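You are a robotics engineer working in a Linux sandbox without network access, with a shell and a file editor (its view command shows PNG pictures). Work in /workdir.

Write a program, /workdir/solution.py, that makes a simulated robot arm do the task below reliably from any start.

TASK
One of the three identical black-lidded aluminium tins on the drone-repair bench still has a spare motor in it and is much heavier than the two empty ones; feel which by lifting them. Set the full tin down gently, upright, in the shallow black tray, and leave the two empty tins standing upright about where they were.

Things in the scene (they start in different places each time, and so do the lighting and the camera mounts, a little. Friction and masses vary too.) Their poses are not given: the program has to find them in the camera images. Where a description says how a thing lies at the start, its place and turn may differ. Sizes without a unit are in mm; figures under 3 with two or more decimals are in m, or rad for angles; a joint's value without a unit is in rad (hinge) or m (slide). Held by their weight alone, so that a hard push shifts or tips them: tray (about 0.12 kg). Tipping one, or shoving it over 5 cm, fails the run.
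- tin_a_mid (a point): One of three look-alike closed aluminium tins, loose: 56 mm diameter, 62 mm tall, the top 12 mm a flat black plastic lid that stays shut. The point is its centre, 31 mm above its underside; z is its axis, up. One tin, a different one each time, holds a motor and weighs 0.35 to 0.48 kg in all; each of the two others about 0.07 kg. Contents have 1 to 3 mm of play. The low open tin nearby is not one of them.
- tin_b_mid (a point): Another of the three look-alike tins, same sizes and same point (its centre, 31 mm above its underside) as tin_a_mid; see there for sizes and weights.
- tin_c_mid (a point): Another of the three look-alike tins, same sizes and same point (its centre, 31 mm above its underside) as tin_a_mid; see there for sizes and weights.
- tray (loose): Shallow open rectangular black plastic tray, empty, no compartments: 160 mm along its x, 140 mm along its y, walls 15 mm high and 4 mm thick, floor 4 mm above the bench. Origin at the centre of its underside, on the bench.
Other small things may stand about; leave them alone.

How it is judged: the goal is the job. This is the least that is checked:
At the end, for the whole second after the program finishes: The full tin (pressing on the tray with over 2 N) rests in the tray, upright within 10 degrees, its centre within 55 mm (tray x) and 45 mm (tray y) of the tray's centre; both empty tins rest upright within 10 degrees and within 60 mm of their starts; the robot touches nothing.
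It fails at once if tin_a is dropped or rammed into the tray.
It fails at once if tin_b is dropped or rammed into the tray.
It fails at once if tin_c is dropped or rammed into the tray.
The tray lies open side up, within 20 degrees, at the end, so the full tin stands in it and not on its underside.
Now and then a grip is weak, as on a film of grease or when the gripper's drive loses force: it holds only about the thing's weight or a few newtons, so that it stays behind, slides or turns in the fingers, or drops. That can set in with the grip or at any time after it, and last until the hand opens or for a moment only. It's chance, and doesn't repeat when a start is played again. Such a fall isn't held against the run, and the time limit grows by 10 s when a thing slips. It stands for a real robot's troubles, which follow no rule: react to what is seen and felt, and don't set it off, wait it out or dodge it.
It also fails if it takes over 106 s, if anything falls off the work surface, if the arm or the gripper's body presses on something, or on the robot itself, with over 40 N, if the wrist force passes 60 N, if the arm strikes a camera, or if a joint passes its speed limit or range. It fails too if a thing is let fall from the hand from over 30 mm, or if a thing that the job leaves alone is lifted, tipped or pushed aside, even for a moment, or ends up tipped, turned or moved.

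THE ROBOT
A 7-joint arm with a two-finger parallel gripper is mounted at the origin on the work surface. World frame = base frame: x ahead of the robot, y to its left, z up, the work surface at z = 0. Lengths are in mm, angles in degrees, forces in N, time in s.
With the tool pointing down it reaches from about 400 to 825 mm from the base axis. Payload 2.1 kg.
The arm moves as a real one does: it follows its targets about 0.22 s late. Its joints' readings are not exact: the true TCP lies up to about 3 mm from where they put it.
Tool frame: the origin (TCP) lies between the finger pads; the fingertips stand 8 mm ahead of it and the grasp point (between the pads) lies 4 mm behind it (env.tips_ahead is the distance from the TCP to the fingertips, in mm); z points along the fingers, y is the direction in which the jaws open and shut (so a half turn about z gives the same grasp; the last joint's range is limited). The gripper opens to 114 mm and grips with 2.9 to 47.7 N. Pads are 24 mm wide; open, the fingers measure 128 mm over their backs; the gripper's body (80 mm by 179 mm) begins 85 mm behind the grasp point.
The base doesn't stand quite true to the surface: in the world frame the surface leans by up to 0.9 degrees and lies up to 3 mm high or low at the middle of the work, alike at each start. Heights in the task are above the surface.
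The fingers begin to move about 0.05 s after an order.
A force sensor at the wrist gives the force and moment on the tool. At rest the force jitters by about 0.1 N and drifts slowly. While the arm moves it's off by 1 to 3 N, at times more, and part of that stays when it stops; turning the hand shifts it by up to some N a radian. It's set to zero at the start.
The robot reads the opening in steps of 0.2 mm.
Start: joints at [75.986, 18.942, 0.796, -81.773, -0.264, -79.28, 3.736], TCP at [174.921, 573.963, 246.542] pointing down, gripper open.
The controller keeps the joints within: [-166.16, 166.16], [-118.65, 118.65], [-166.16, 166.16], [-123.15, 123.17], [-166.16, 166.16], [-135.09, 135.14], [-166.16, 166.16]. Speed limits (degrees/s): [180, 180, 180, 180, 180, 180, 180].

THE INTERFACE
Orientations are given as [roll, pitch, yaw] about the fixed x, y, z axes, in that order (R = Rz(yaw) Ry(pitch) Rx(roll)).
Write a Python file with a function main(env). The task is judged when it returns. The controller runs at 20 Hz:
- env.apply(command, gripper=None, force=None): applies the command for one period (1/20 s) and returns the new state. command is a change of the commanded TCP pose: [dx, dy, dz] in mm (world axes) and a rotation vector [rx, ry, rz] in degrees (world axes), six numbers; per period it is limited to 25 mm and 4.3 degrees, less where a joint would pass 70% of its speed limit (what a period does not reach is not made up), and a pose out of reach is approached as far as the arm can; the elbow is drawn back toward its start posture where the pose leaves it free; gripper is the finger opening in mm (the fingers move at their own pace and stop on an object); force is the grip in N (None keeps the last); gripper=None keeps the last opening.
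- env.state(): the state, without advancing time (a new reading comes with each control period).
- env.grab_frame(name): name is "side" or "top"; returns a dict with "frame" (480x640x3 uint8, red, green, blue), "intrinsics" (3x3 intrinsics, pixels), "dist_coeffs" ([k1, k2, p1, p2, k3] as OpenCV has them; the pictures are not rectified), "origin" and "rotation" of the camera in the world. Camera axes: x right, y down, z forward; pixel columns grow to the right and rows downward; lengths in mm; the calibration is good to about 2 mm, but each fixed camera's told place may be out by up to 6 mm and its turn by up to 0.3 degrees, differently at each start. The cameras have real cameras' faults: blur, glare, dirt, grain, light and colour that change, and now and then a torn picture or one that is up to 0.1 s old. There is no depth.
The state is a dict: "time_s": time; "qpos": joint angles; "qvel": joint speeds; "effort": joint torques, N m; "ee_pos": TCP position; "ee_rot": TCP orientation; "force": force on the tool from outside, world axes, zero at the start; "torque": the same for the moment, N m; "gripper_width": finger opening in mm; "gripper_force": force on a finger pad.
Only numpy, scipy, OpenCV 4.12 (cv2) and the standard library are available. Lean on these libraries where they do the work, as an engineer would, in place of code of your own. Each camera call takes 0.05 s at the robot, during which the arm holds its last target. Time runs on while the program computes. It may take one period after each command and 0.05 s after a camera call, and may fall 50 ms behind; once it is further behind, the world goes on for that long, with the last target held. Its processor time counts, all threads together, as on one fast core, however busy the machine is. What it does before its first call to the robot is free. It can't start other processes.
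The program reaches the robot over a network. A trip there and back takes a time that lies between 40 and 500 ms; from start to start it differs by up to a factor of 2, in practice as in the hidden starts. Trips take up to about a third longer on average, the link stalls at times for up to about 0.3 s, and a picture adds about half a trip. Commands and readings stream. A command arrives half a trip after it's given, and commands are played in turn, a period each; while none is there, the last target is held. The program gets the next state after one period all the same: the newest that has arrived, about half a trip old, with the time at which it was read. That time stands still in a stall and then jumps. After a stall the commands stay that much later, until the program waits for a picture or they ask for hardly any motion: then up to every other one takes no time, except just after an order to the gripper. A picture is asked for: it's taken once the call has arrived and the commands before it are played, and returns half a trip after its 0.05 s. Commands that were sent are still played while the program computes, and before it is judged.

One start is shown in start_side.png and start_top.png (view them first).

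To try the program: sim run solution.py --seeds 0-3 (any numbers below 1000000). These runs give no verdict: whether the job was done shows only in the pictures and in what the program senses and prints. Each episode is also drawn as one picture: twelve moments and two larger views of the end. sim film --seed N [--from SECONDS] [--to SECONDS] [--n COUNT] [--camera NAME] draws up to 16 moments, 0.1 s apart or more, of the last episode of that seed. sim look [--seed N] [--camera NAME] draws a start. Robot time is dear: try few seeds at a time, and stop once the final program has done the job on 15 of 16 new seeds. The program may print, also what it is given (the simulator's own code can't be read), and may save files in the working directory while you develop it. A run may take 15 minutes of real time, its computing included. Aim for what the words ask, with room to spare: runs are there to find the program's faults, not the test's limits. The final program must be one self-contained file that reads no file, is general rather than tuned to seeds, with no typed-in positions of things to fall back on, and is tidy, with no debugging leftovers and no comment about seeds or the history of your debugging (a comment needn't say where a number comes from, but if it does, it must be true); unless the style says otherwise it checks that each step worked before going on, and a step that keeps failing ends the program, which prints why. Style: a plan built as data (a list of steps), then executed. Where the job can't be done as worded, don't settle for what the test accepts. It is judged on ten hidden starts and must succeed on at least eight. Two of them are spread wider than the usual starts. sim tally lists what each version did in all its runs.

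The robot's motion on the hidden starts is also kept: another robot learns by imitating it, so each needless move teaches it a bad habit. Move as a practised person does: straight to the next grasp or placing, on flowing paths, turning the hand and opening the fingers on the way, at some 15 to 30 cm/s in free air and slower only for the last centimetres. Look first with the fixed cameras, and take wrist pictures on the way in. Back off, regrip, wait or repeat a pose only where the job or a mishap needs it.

View /workdir/start_side.png

View /workdir/start_top.png

```bash
cd /workdir; ls -la; sim --help; sim run --help; sim look --help; sim film --help; nproc; python -V
```

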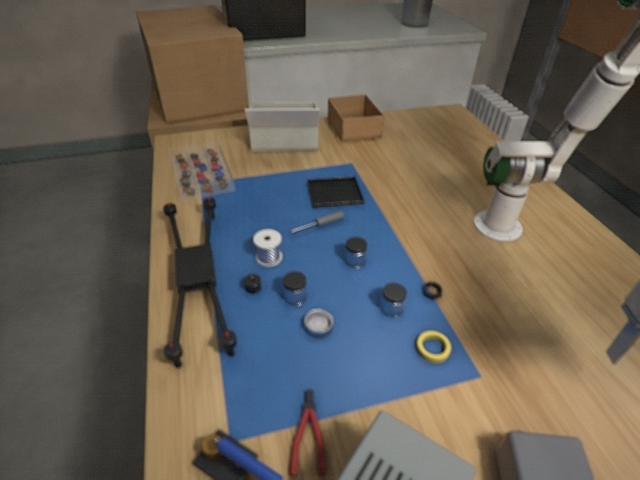

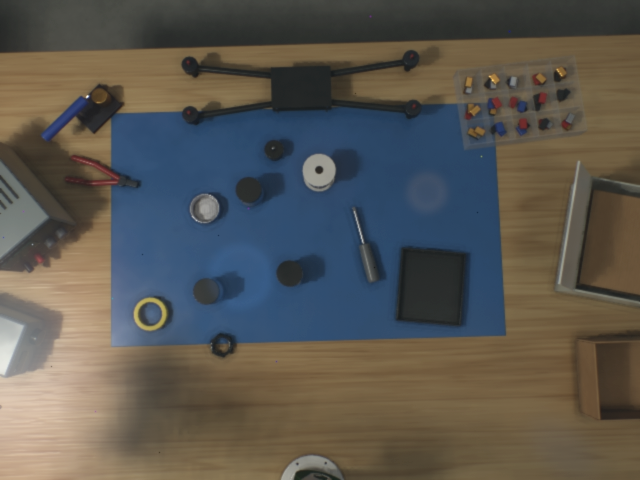

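```text
total 680
drwxr-xr-x  3 agent agent   4096 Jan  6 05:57 .
drwxr-xr-x 23 root  root    4096 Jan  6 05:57 ..
drwxr-xr-x  2 agent agent   4096 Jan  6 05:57 pics
-rw-r--r--  1 agent agent 398218 Jan  1  1970 start_side.png
-rw-r--r--  1 agent agent 278797 Jan  1  1970 start_top.png
usage: sim [-h] {run,look,film,tally} ...

positional arguments:
  {run,look,film,tally}

options:
  -h, --help            show this help message and exit
usage: sim run [-h] [--seeds SEEDS] [--film] program

positional arguments:
  program

options:
  -h, --help     show this help message and exit
  --seeds SEEDS
  --film
usage: sim look [-h] [--seed SEED] [--camera CAMERA]

options:
  -h, --help       show this help message and exit
  --seed SEED
  --camera CAMERA
usage: sim film [-h] [--seed SEED] [--from START] [--to STOP] [--n N]
                [--camera CAMERA]

options:
  -h, --help       show this help message and exit
  --seed SEED
  --from START
  --to STOP
  --n N
  --camera CAMERA
4
Python 3.13.15
```

```bash
cd /workdir; for s in 0 1 2; do sim look --seed $s; done; sim look --seed 3 --camera top; ls -la pics; sim tally
```

```text
picture: /workdir/pics/look_1.png
picture: /workdir/pics/look_2.png
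picture: /workdir/pics/look_3.png
picture: /workdir/pics/look_4.png
total 1464
drwxr-xr-x 2 agent agent   4096 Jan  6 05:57 .
drwxr-xr-x 3 agent agent   4096 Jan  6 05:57 ..
-rw-r--r-- 1 agent agent 370505 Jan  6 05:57 look_1.png
-rw-r--r-- 1 agent agent 392404 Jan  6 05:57 look_2.png
-rw-r--r-- 1 agent agent 368216 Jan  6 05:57 look_3.png
-rw-r--r-- 1 agent agent 352912 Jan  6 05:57 look_4.png
no runs yet
```

```bash
cd /workdir; mkdir -p data; cat > capture.py <<'E'
import pickle, os, time
def main(env):
    s=env.state()
    fr=[]
    for n in ["top","side","top","side"]:
        fr.append((n,env.grab_frame(n),env.state()["time_s"]))
    k=len(os.listdir("/workdir/data"))
    pickle.dump((s,fr),open(f"/workdir/data/{k:03d}.pkl","wb"))
    print(k,[f[2] for f in fr])
    if k==0:
        print(s, env.tips_ahead, [a for a in dir(env) if not a.startswith('_')])
        for n,f,t in fr[:2]: print({a:b for a,b in f.items() if a!='frame'})
E
time sim run capture.py --seeds 0-3; ls data
```

```text
seed 0: ran (2.03 s)
  peaks (forces smoothed over 0.04 s; joint_speed as a share of its limit): {'wrist_N': 0.01, 'joint_speed': 0.0}
  printed:
    1 [0.1417, 0.325, 0.5083, 0.6917]
seed 1: ran (2.13 s)
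  peaks (forces smoothed over 0.04 s; joint_speed as a share of its limit): {'wrist_N': 0.01, 'joint_speed': 0.0}
  printed:
    0 [0.1583, 0.3667, 0.575, 0.7833]
    {'time_s': 0.0, 'qpos': array([ 76.0261604 ,  18.94250924,   0.99311304, -81.77859928,
            -0.25944213, -79.10404372,   3.80622235]), 'qvel': array([-0.01026499, -0.01750043,  0.03225869,  0.09099432, -0.00927106,
           -0.0405248 ,  0.02136548]), 'effort': array([ 3.22119027e-02, -2.35776140e+01, -8.08523745e-01,  1.25762687e+01,
           -5.91820926e-01,  1.19051861e-02,  1.84637444e-02]), 'ee_pos': array([172.93347732, 575.80762574, 246.38140318]), 'ee_rot': array([-1.79920902e+02, -1.72784809e-01,  7.32073067e+01]), 'force': array([0., 0., 0.]), 'torque': array([ 0.00255461, -0.00584484,  0.00172925]), 'gripper_force': 0.0, 'gripper_width': 113.55999999999999} 8.0 ['Unreachable', 'apply', 'grab_frame', 'state', 'tips_ahead']
    {'intrinsics': array([[610.89333333,   0.        , 317.35333333],
           [  0.        , 610.72      , 242.08666667],
           [  0.        ,   0.        ,   1.        ]]), 'dist_coeffs': array([0., 0., 0., 0., 0.]), 'origin': array([ 381.60306781,   -3.46231764, 1358.17766153]), 'rotation': array([-173.17610369,   -0.37696006,  -91.14860844])}
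    {'intrinsics': array([[432.11333333,   0.        , 324.15333333],
           [  0.        , 431.56666667, 239.78666667],
           [  0.        ,   0.        ,   1.        ]]), 'dist_coeffs': array([-0.0562 ,  0.06441,  0.0006 ,  0.00081, -0.02084]), 'origin': array([777.48637071, 825.59021693, 799.36977928]), 'rotation': array([-130.54088723,    0.9194924 ,  163.42788787])}
seed 2: ran (2.33 s)
  peaks (forces smoothed over 0.04 s; joint_speed as a share of its limit): {'wrist_N': 0.01, 'joint_speed': 0.0}
  printed:
    3 [0.1917, 0.45, 0.7083, 0.9667]
seed 3: ran (2.41 s)
  peaks (forces smoothed over 0.04 s; joint_speed as a share of its limit): {'wrist_N': 0.01, 'joint_speed': 0.0}
  printed:
    2 [0.2, 0.475, 0.75, 1.0333]
4 run
000.pkl
001.pkl
002.pkl
003.pkl

real	0m6.515s
user	0m0.028s
sys	0m0.000s
```

```bash
cd /workdir; sed -i 's/k=len(os.listdir("\/workdir\/data"))/k=int(time.time()*1000)%10**8+os.getpid()/; s/if k==0/if False/' capture.py; sim run capture.py --seeds 4-27 | grep -A0 -E '^    [0-9]' ; ls data | wc -l
cat > mont.py <<'E'
import pickle,glob,cv2,numpy as np
fs=sorted(glob.glob('data/*.pkl'))
for cam,idx in (('top',0),('side',1)):
  for p in range(0,len(fs),12):
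    ims=[]
    for i,f in enumerate(fs[p:p+12]):
        im=pickle.load(open(f,'rb'))[1][idx][1]['frame'][...,::-1].copy()
        cv2.putText(im,str(p+i),(10,30),0,1,(0,255,255),2); ims.append(im)
    while len(ims)%4: ims.append(ims[0]*0)
    cv2.imwrite(f'pics/m_{cam}_{p//12}.png',np.vstack([np.hstack(ims[r:r+4]) for r in range(0,len(ims),4)]))
E
python mont.py
```

View /workdir/pics/m_top_0.png

View /workdir/pics/m_top_1.png

View /workdir/pics/m_side_0.png

```text
    15099434 [0.225, 0.5333, 0.8417, 1.15]
--
    15099472 [0.1917, 0.4583, 0.7167, 0.975]
--
    15099201 [0.2167, 0.5, 0.7917, 1.0917]
--
    15099499 [0.225, 0.525, 0.8333, 1.1417]
--
    15106017 [0.1833, 0.4333, 0.6833, 0.9333]
--
    15106196 [0.175, 0.4083, 0.6417, 0.8667]
--
    15106457 [0.2, 0.475, 0.75, 1.025]
--
    15106520 [0.2, 0.4667, 0.7333, 1.0]
--
    15112936 [0.1833, 0.4167, 0.6583, 0.9]
--
    15113756 [0.2, 0.475, 0.75, 1.025]
--
    15114129 [0.1667, 0.375, 0.5917, 0.8083]
--
    15114098 [0.175, 0.4083, 0.6417, 0.875]
--
    15119702 [0.175, 0.4083, 0.6417, 0.875]
--
    15121286 [0.2083, 0.5167, 0.8, 1.1]
--
    15121135 [0.1833, 0.425, 0.6667, 0.9167]
--
    15121570 [0.1583, 0.3667, 0.575, 0.7833]
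--
    15125819 [0.1667, 0.3917, 0.6167, 0.85]
--
    15128265 [0.1667, 0.3917, 0.6083, 0.8333]
--
    15127922 [0.1417, 0.3417, 0.5333, 0.7333]
--
    15128659 [0.175, 0.4, 0.6333, 0.8667]
--
    15132202 [0.1417, 0.35, 0.5417, 0.725]
--
    15135187 [0.15, 0.3417, 0.525, 0.725]
--
    15135369 [0.2167, 0.5167, 0.825, 1.125]
--
    15135294 [0.1667, 0.375, 0.5917, 0.8]
28
```

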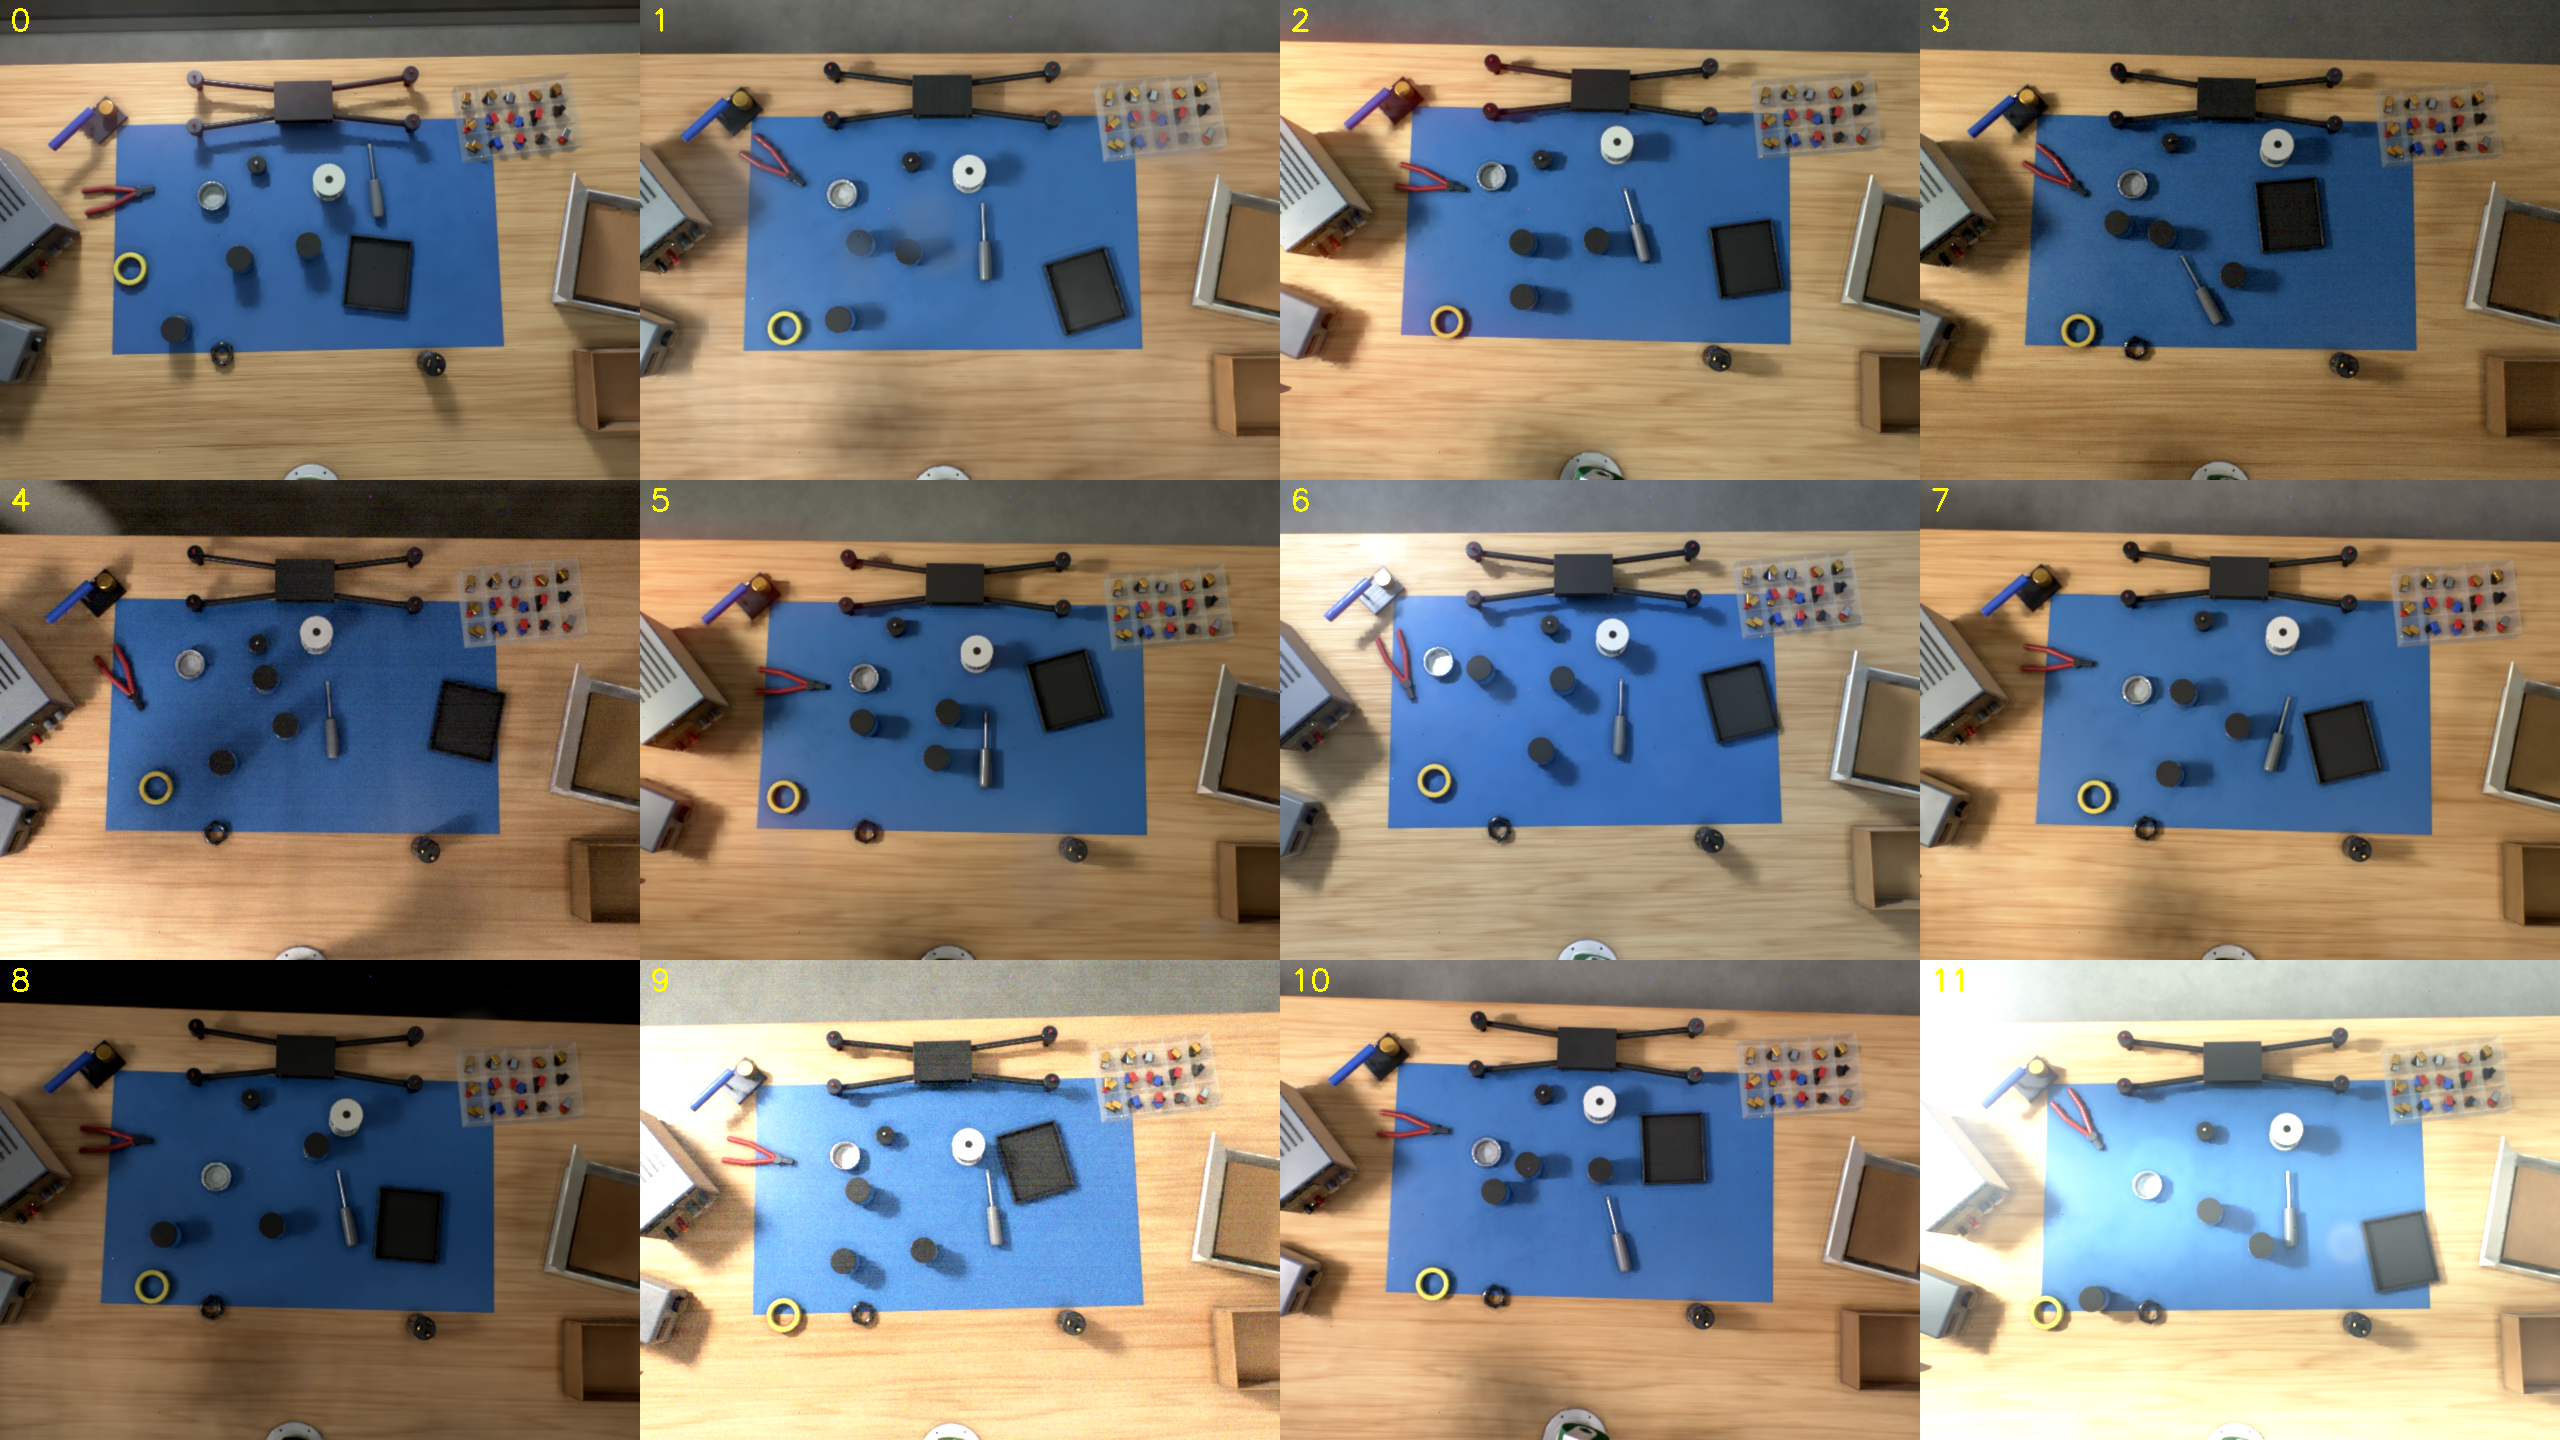

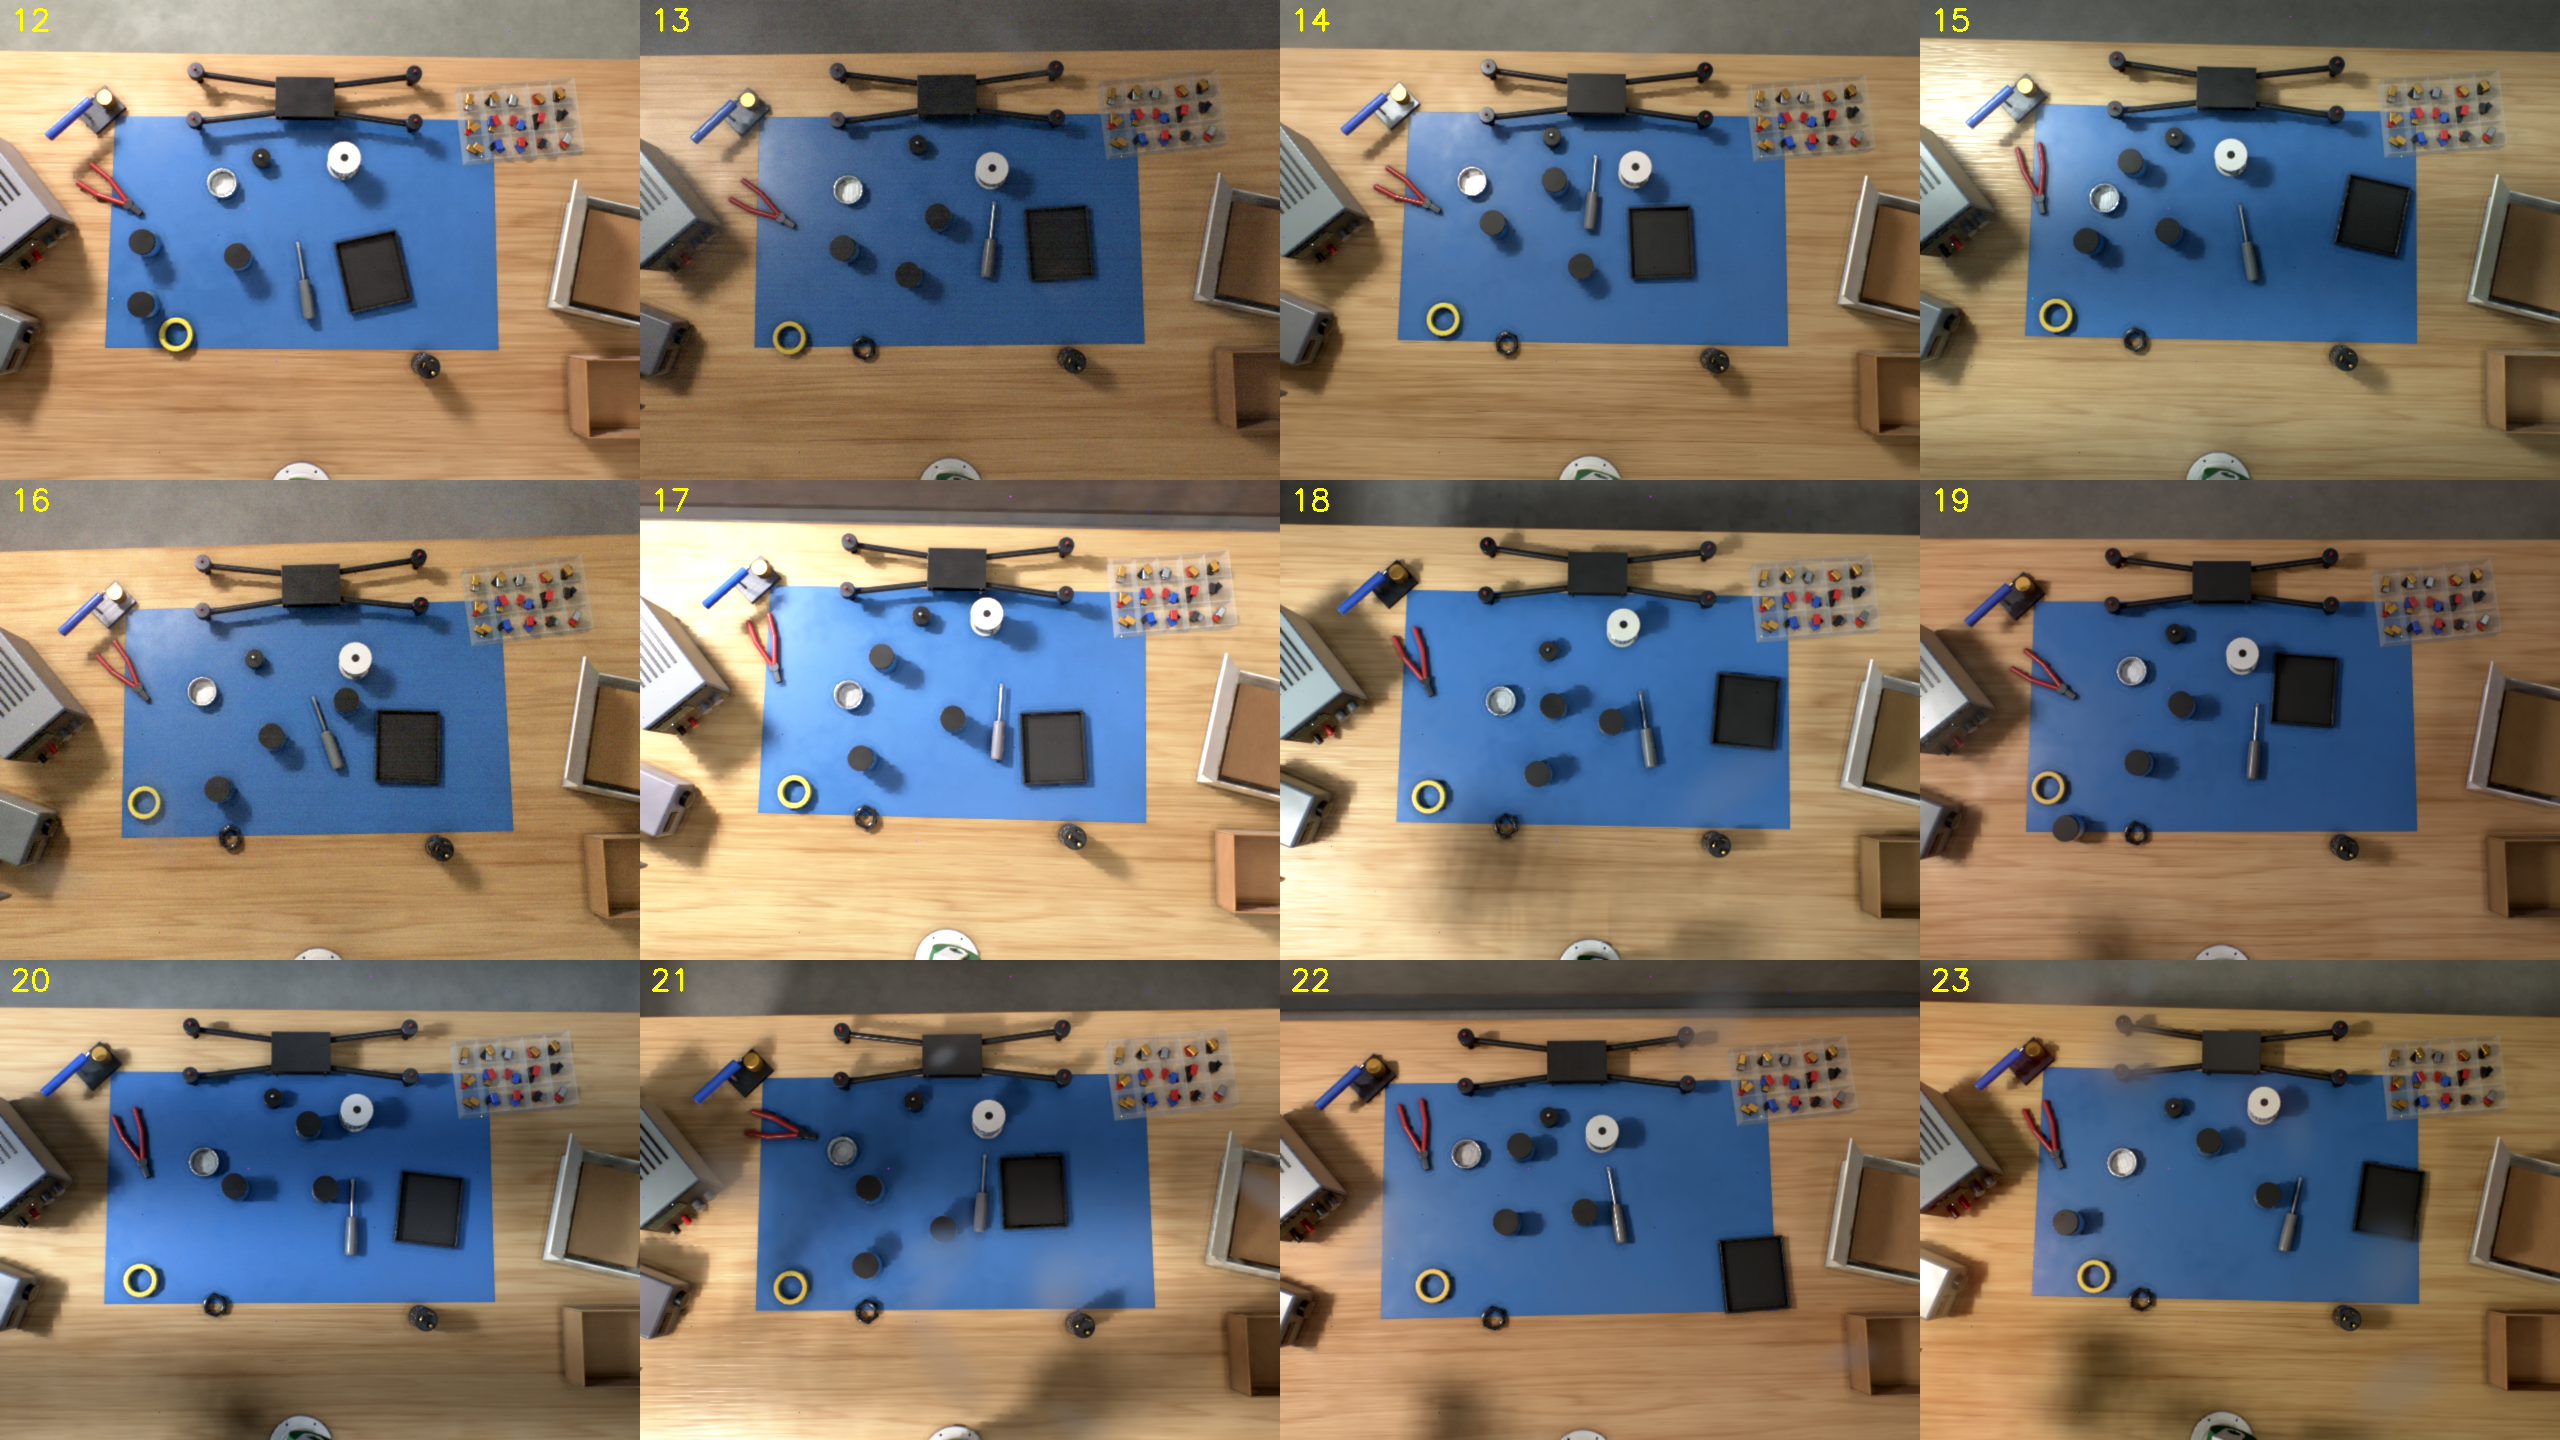

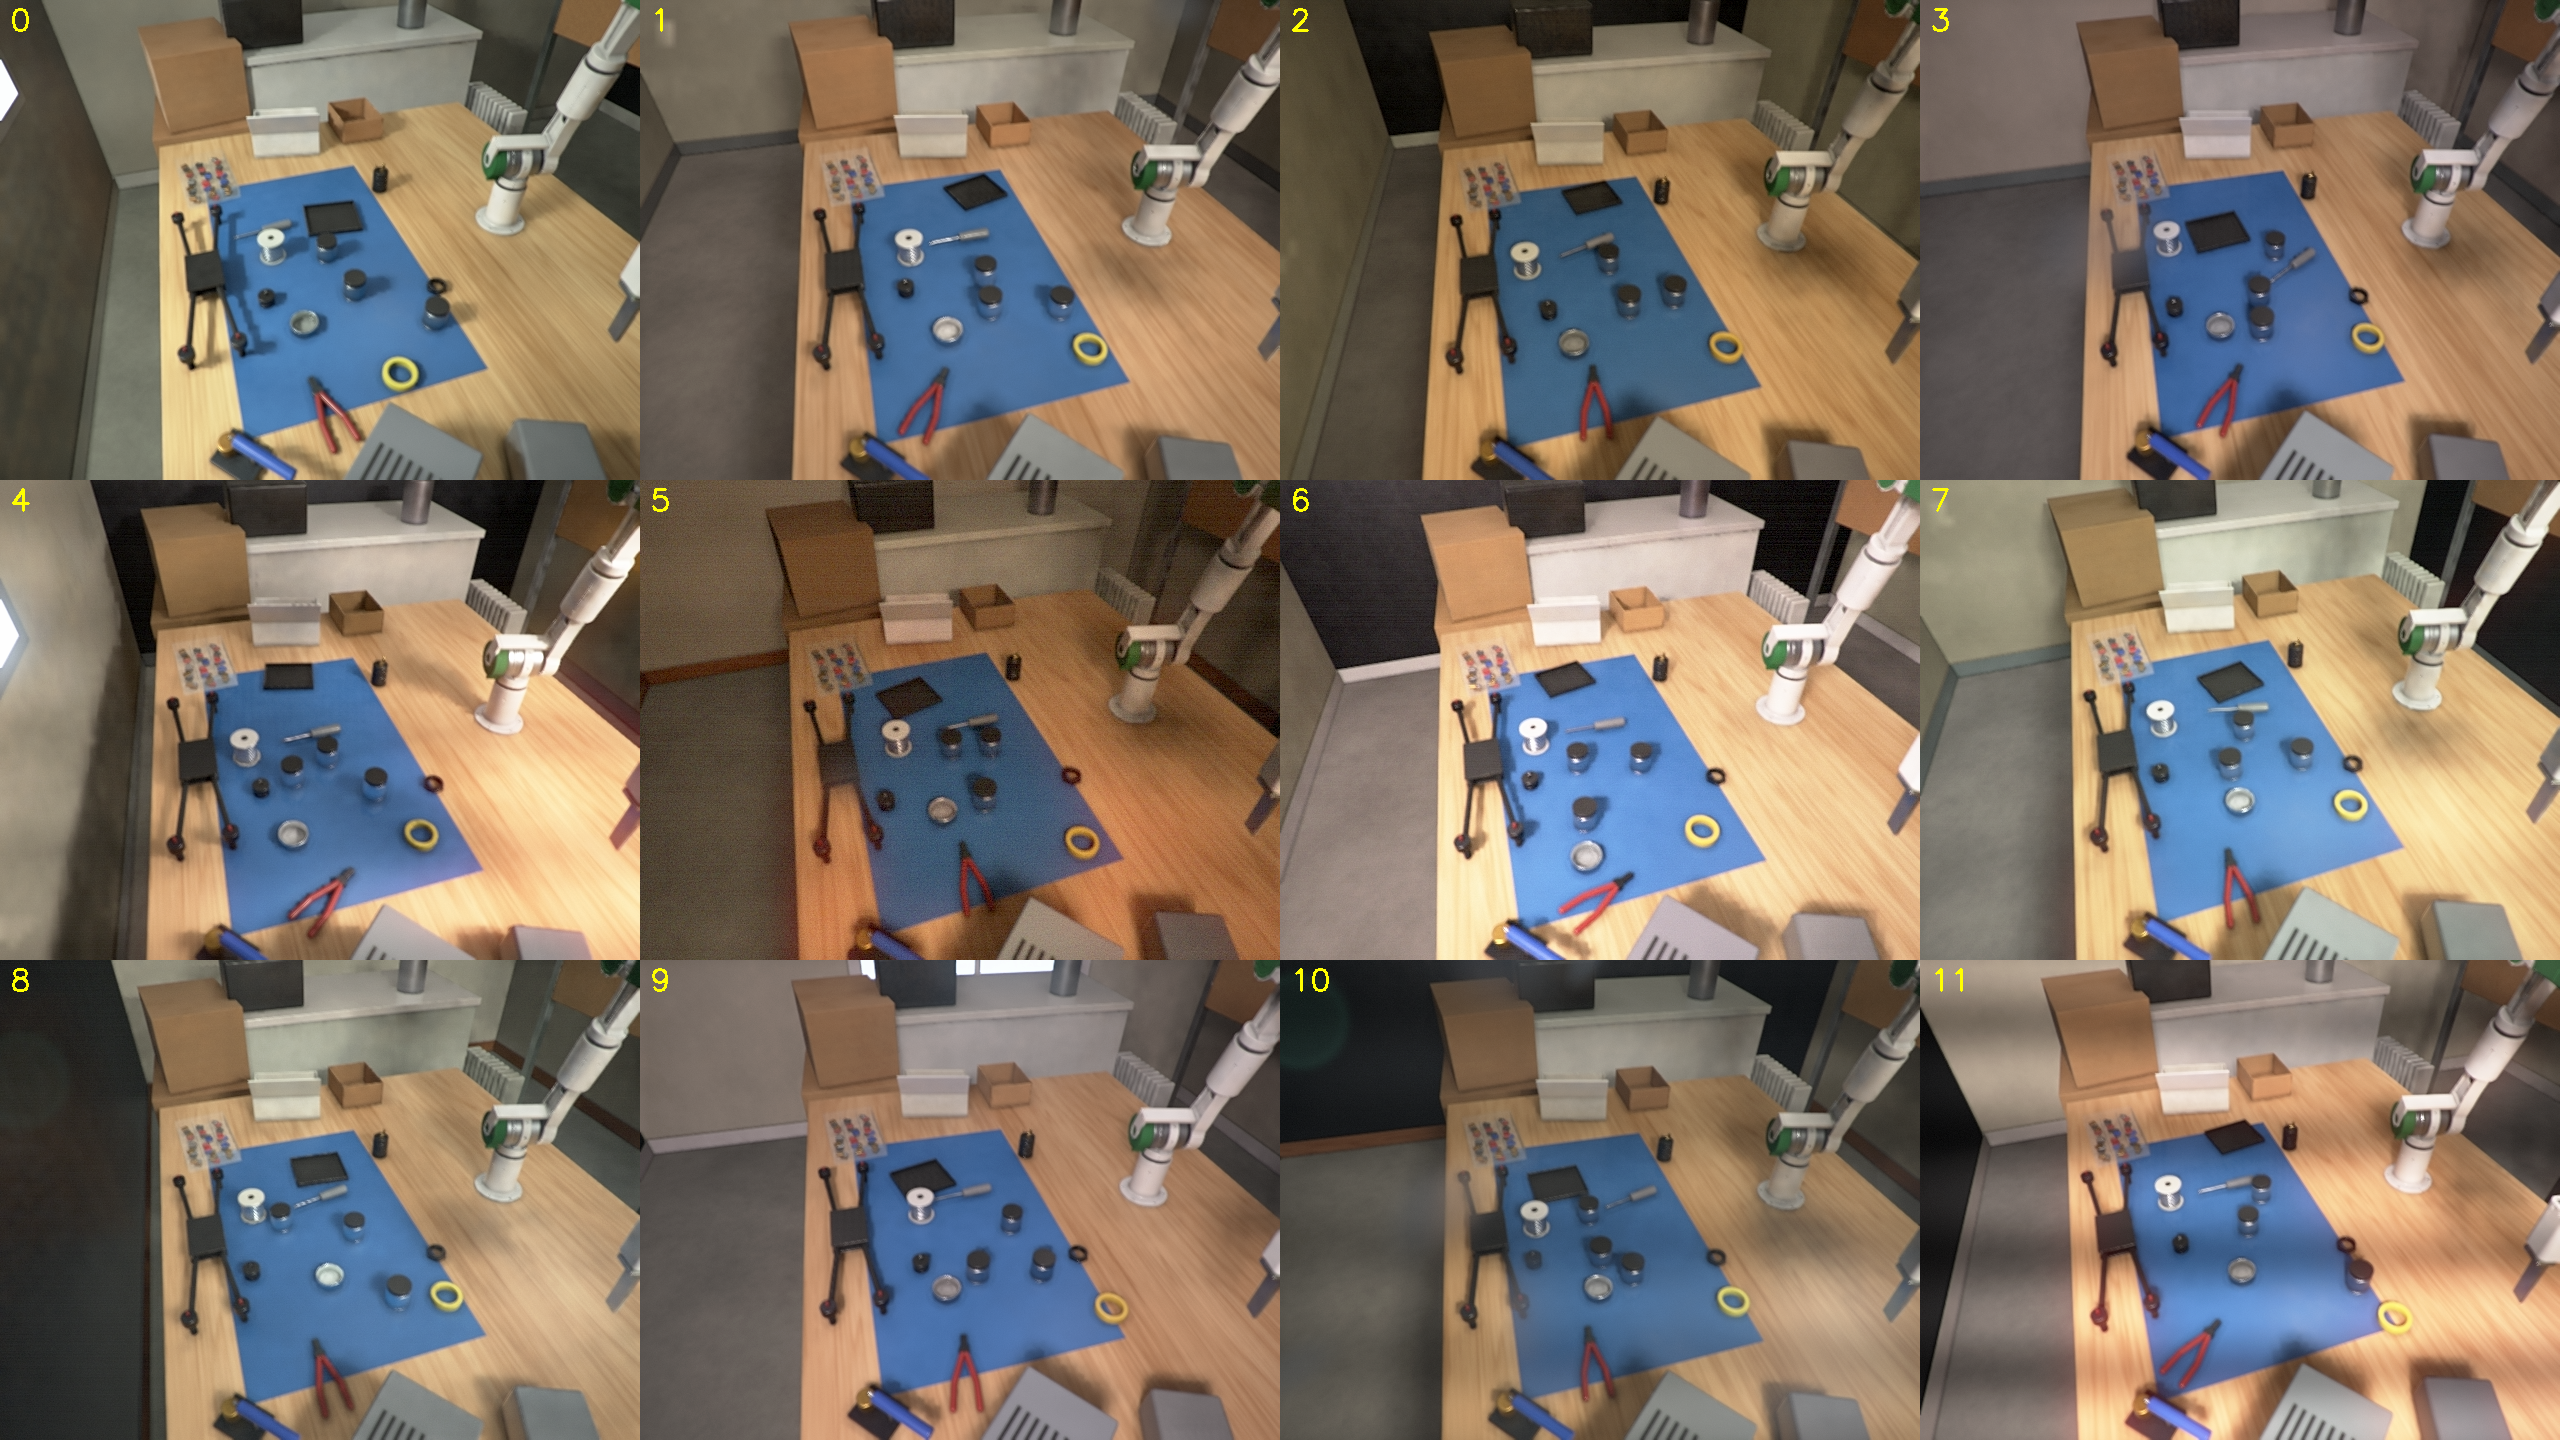

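```bash
cd /workdir; cat > rect.py <<'E'
import pickle,glob,cv2,numpy as np,sys
from scipy.spatial.transform import Rotation as Rot
fs=sorted(glob.glob('data/*.pkl'))
def rect(f,z,step=1.0):
    R=Rot.from_euler('xyz',f['rotation'],degrees=True).as_matrix()
    xs=np.arange(850,230,-step); ys=np.arange(500,-480,-step)
    X,Y=np.meshgrid(xs,ys,indexing='ij')
    P=np.stack([X,Y,0*X+z],-1).reshape(-1,3)
    uv=cv2.projectPoints((P-f['origin'])@R,np.zeros(3),np.zeros(3),f['intrinsics'],f['dist_coeffs'])[0].reshape(*X.shape,2).astype('f4')
    return cv2.remap(f['frame'],uv,None,cv2.INTER_CUBIC)
rows=[]
for i in (8,11,1):
    fr=pickle.load(open(fs[i],'rb'))[1]
    rows.append(np.hstack([rect(fr[0][1],62),rect(fr[1][1],62)]))
cv2.imwrite('pics/r.png',np.vstack(rows)[...,::-1])
for f in fs[:8]:
    fr=pickle.load(open(f,'rb'))[1]
    print([ (x[1]['origin'].round(1),x[1]['rotation'].round(2),x[1]['intrinsics'][0,0].round(1)) for x in fr[:2]])
E
python rect.py
```

View /workdir/pics/r.png

```text
[(array([ 381.6,   -3.5, 1358.2]), array([-173.18,   -0.38,  -91.15]), np.float64(610.9)), (array([777.5, 825.6, 799.4]), array([-130.54,    0.92,  163.43]), np.float64(432.1))]
[(array([ 399. ,  -14.3, 1337.2]), array([-173.64,   -0.67,  -90.42]), np.float64(610.9)), (array([777.9, 811.1, 785.1]), array([-130.12,   -1.02,  165.27]), np.float64(432.1))]
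[(array([ 406.1,   -3.2, 1364.3]), array([-174.95,   -0.21,  -88.66]), np.float64(610.9)), (array([757.4, 835. , 785.6]), array([-128.61,   -0.38,  165.5 ]), np.float64(432.1))]
[(array([ 393.1,   13.5, 1363.3]), array([-173.41,   -1.93,  -89.16]), np.float64(610.9)), (array([773.8, 829.7, 821.1]), array([-131.02,   -0.24,  166.23]), np.float64(432.1))]
[(array([ 418.7,  -17.7, 1351.6]), array([-174.47,   -0.76,  -89.27]), np.float64(610.9)), (array([778.1, 811.8, 798.4]), array([-129.37,   -1.06,  164.26]), np.float64(432.1))]
[(array([ 382.7,  -16.5, 1361.7]), array([-1.7305e+02,  1.3000e-01, -8.9320e+01]), np.float64(610.9)), (array([793.2, 798.6, 814.1]), array([-130.67,   -0.39,  162.24]), np.float64(432.1))]
[(array([ 391.5,    8.3, 1349.1]), array([-173.86,   -1.44,  -90.92]), np.float64(610.9)), (array([760.5, 822.3, 804.9]), array([-129.85,    1.1 ,  164.17]), np.float64(432.1))]
[(array([ 378.3,  -13.1, 1342.3]), array([-1.7299e+02,  6.0000e-02, -8.8300e+01]), np.float64(610.9)), (array([759.5, 807.1, 805.6]), array([-131.89,    1.2 ,  163.14]), np.float64(432.1))]
```

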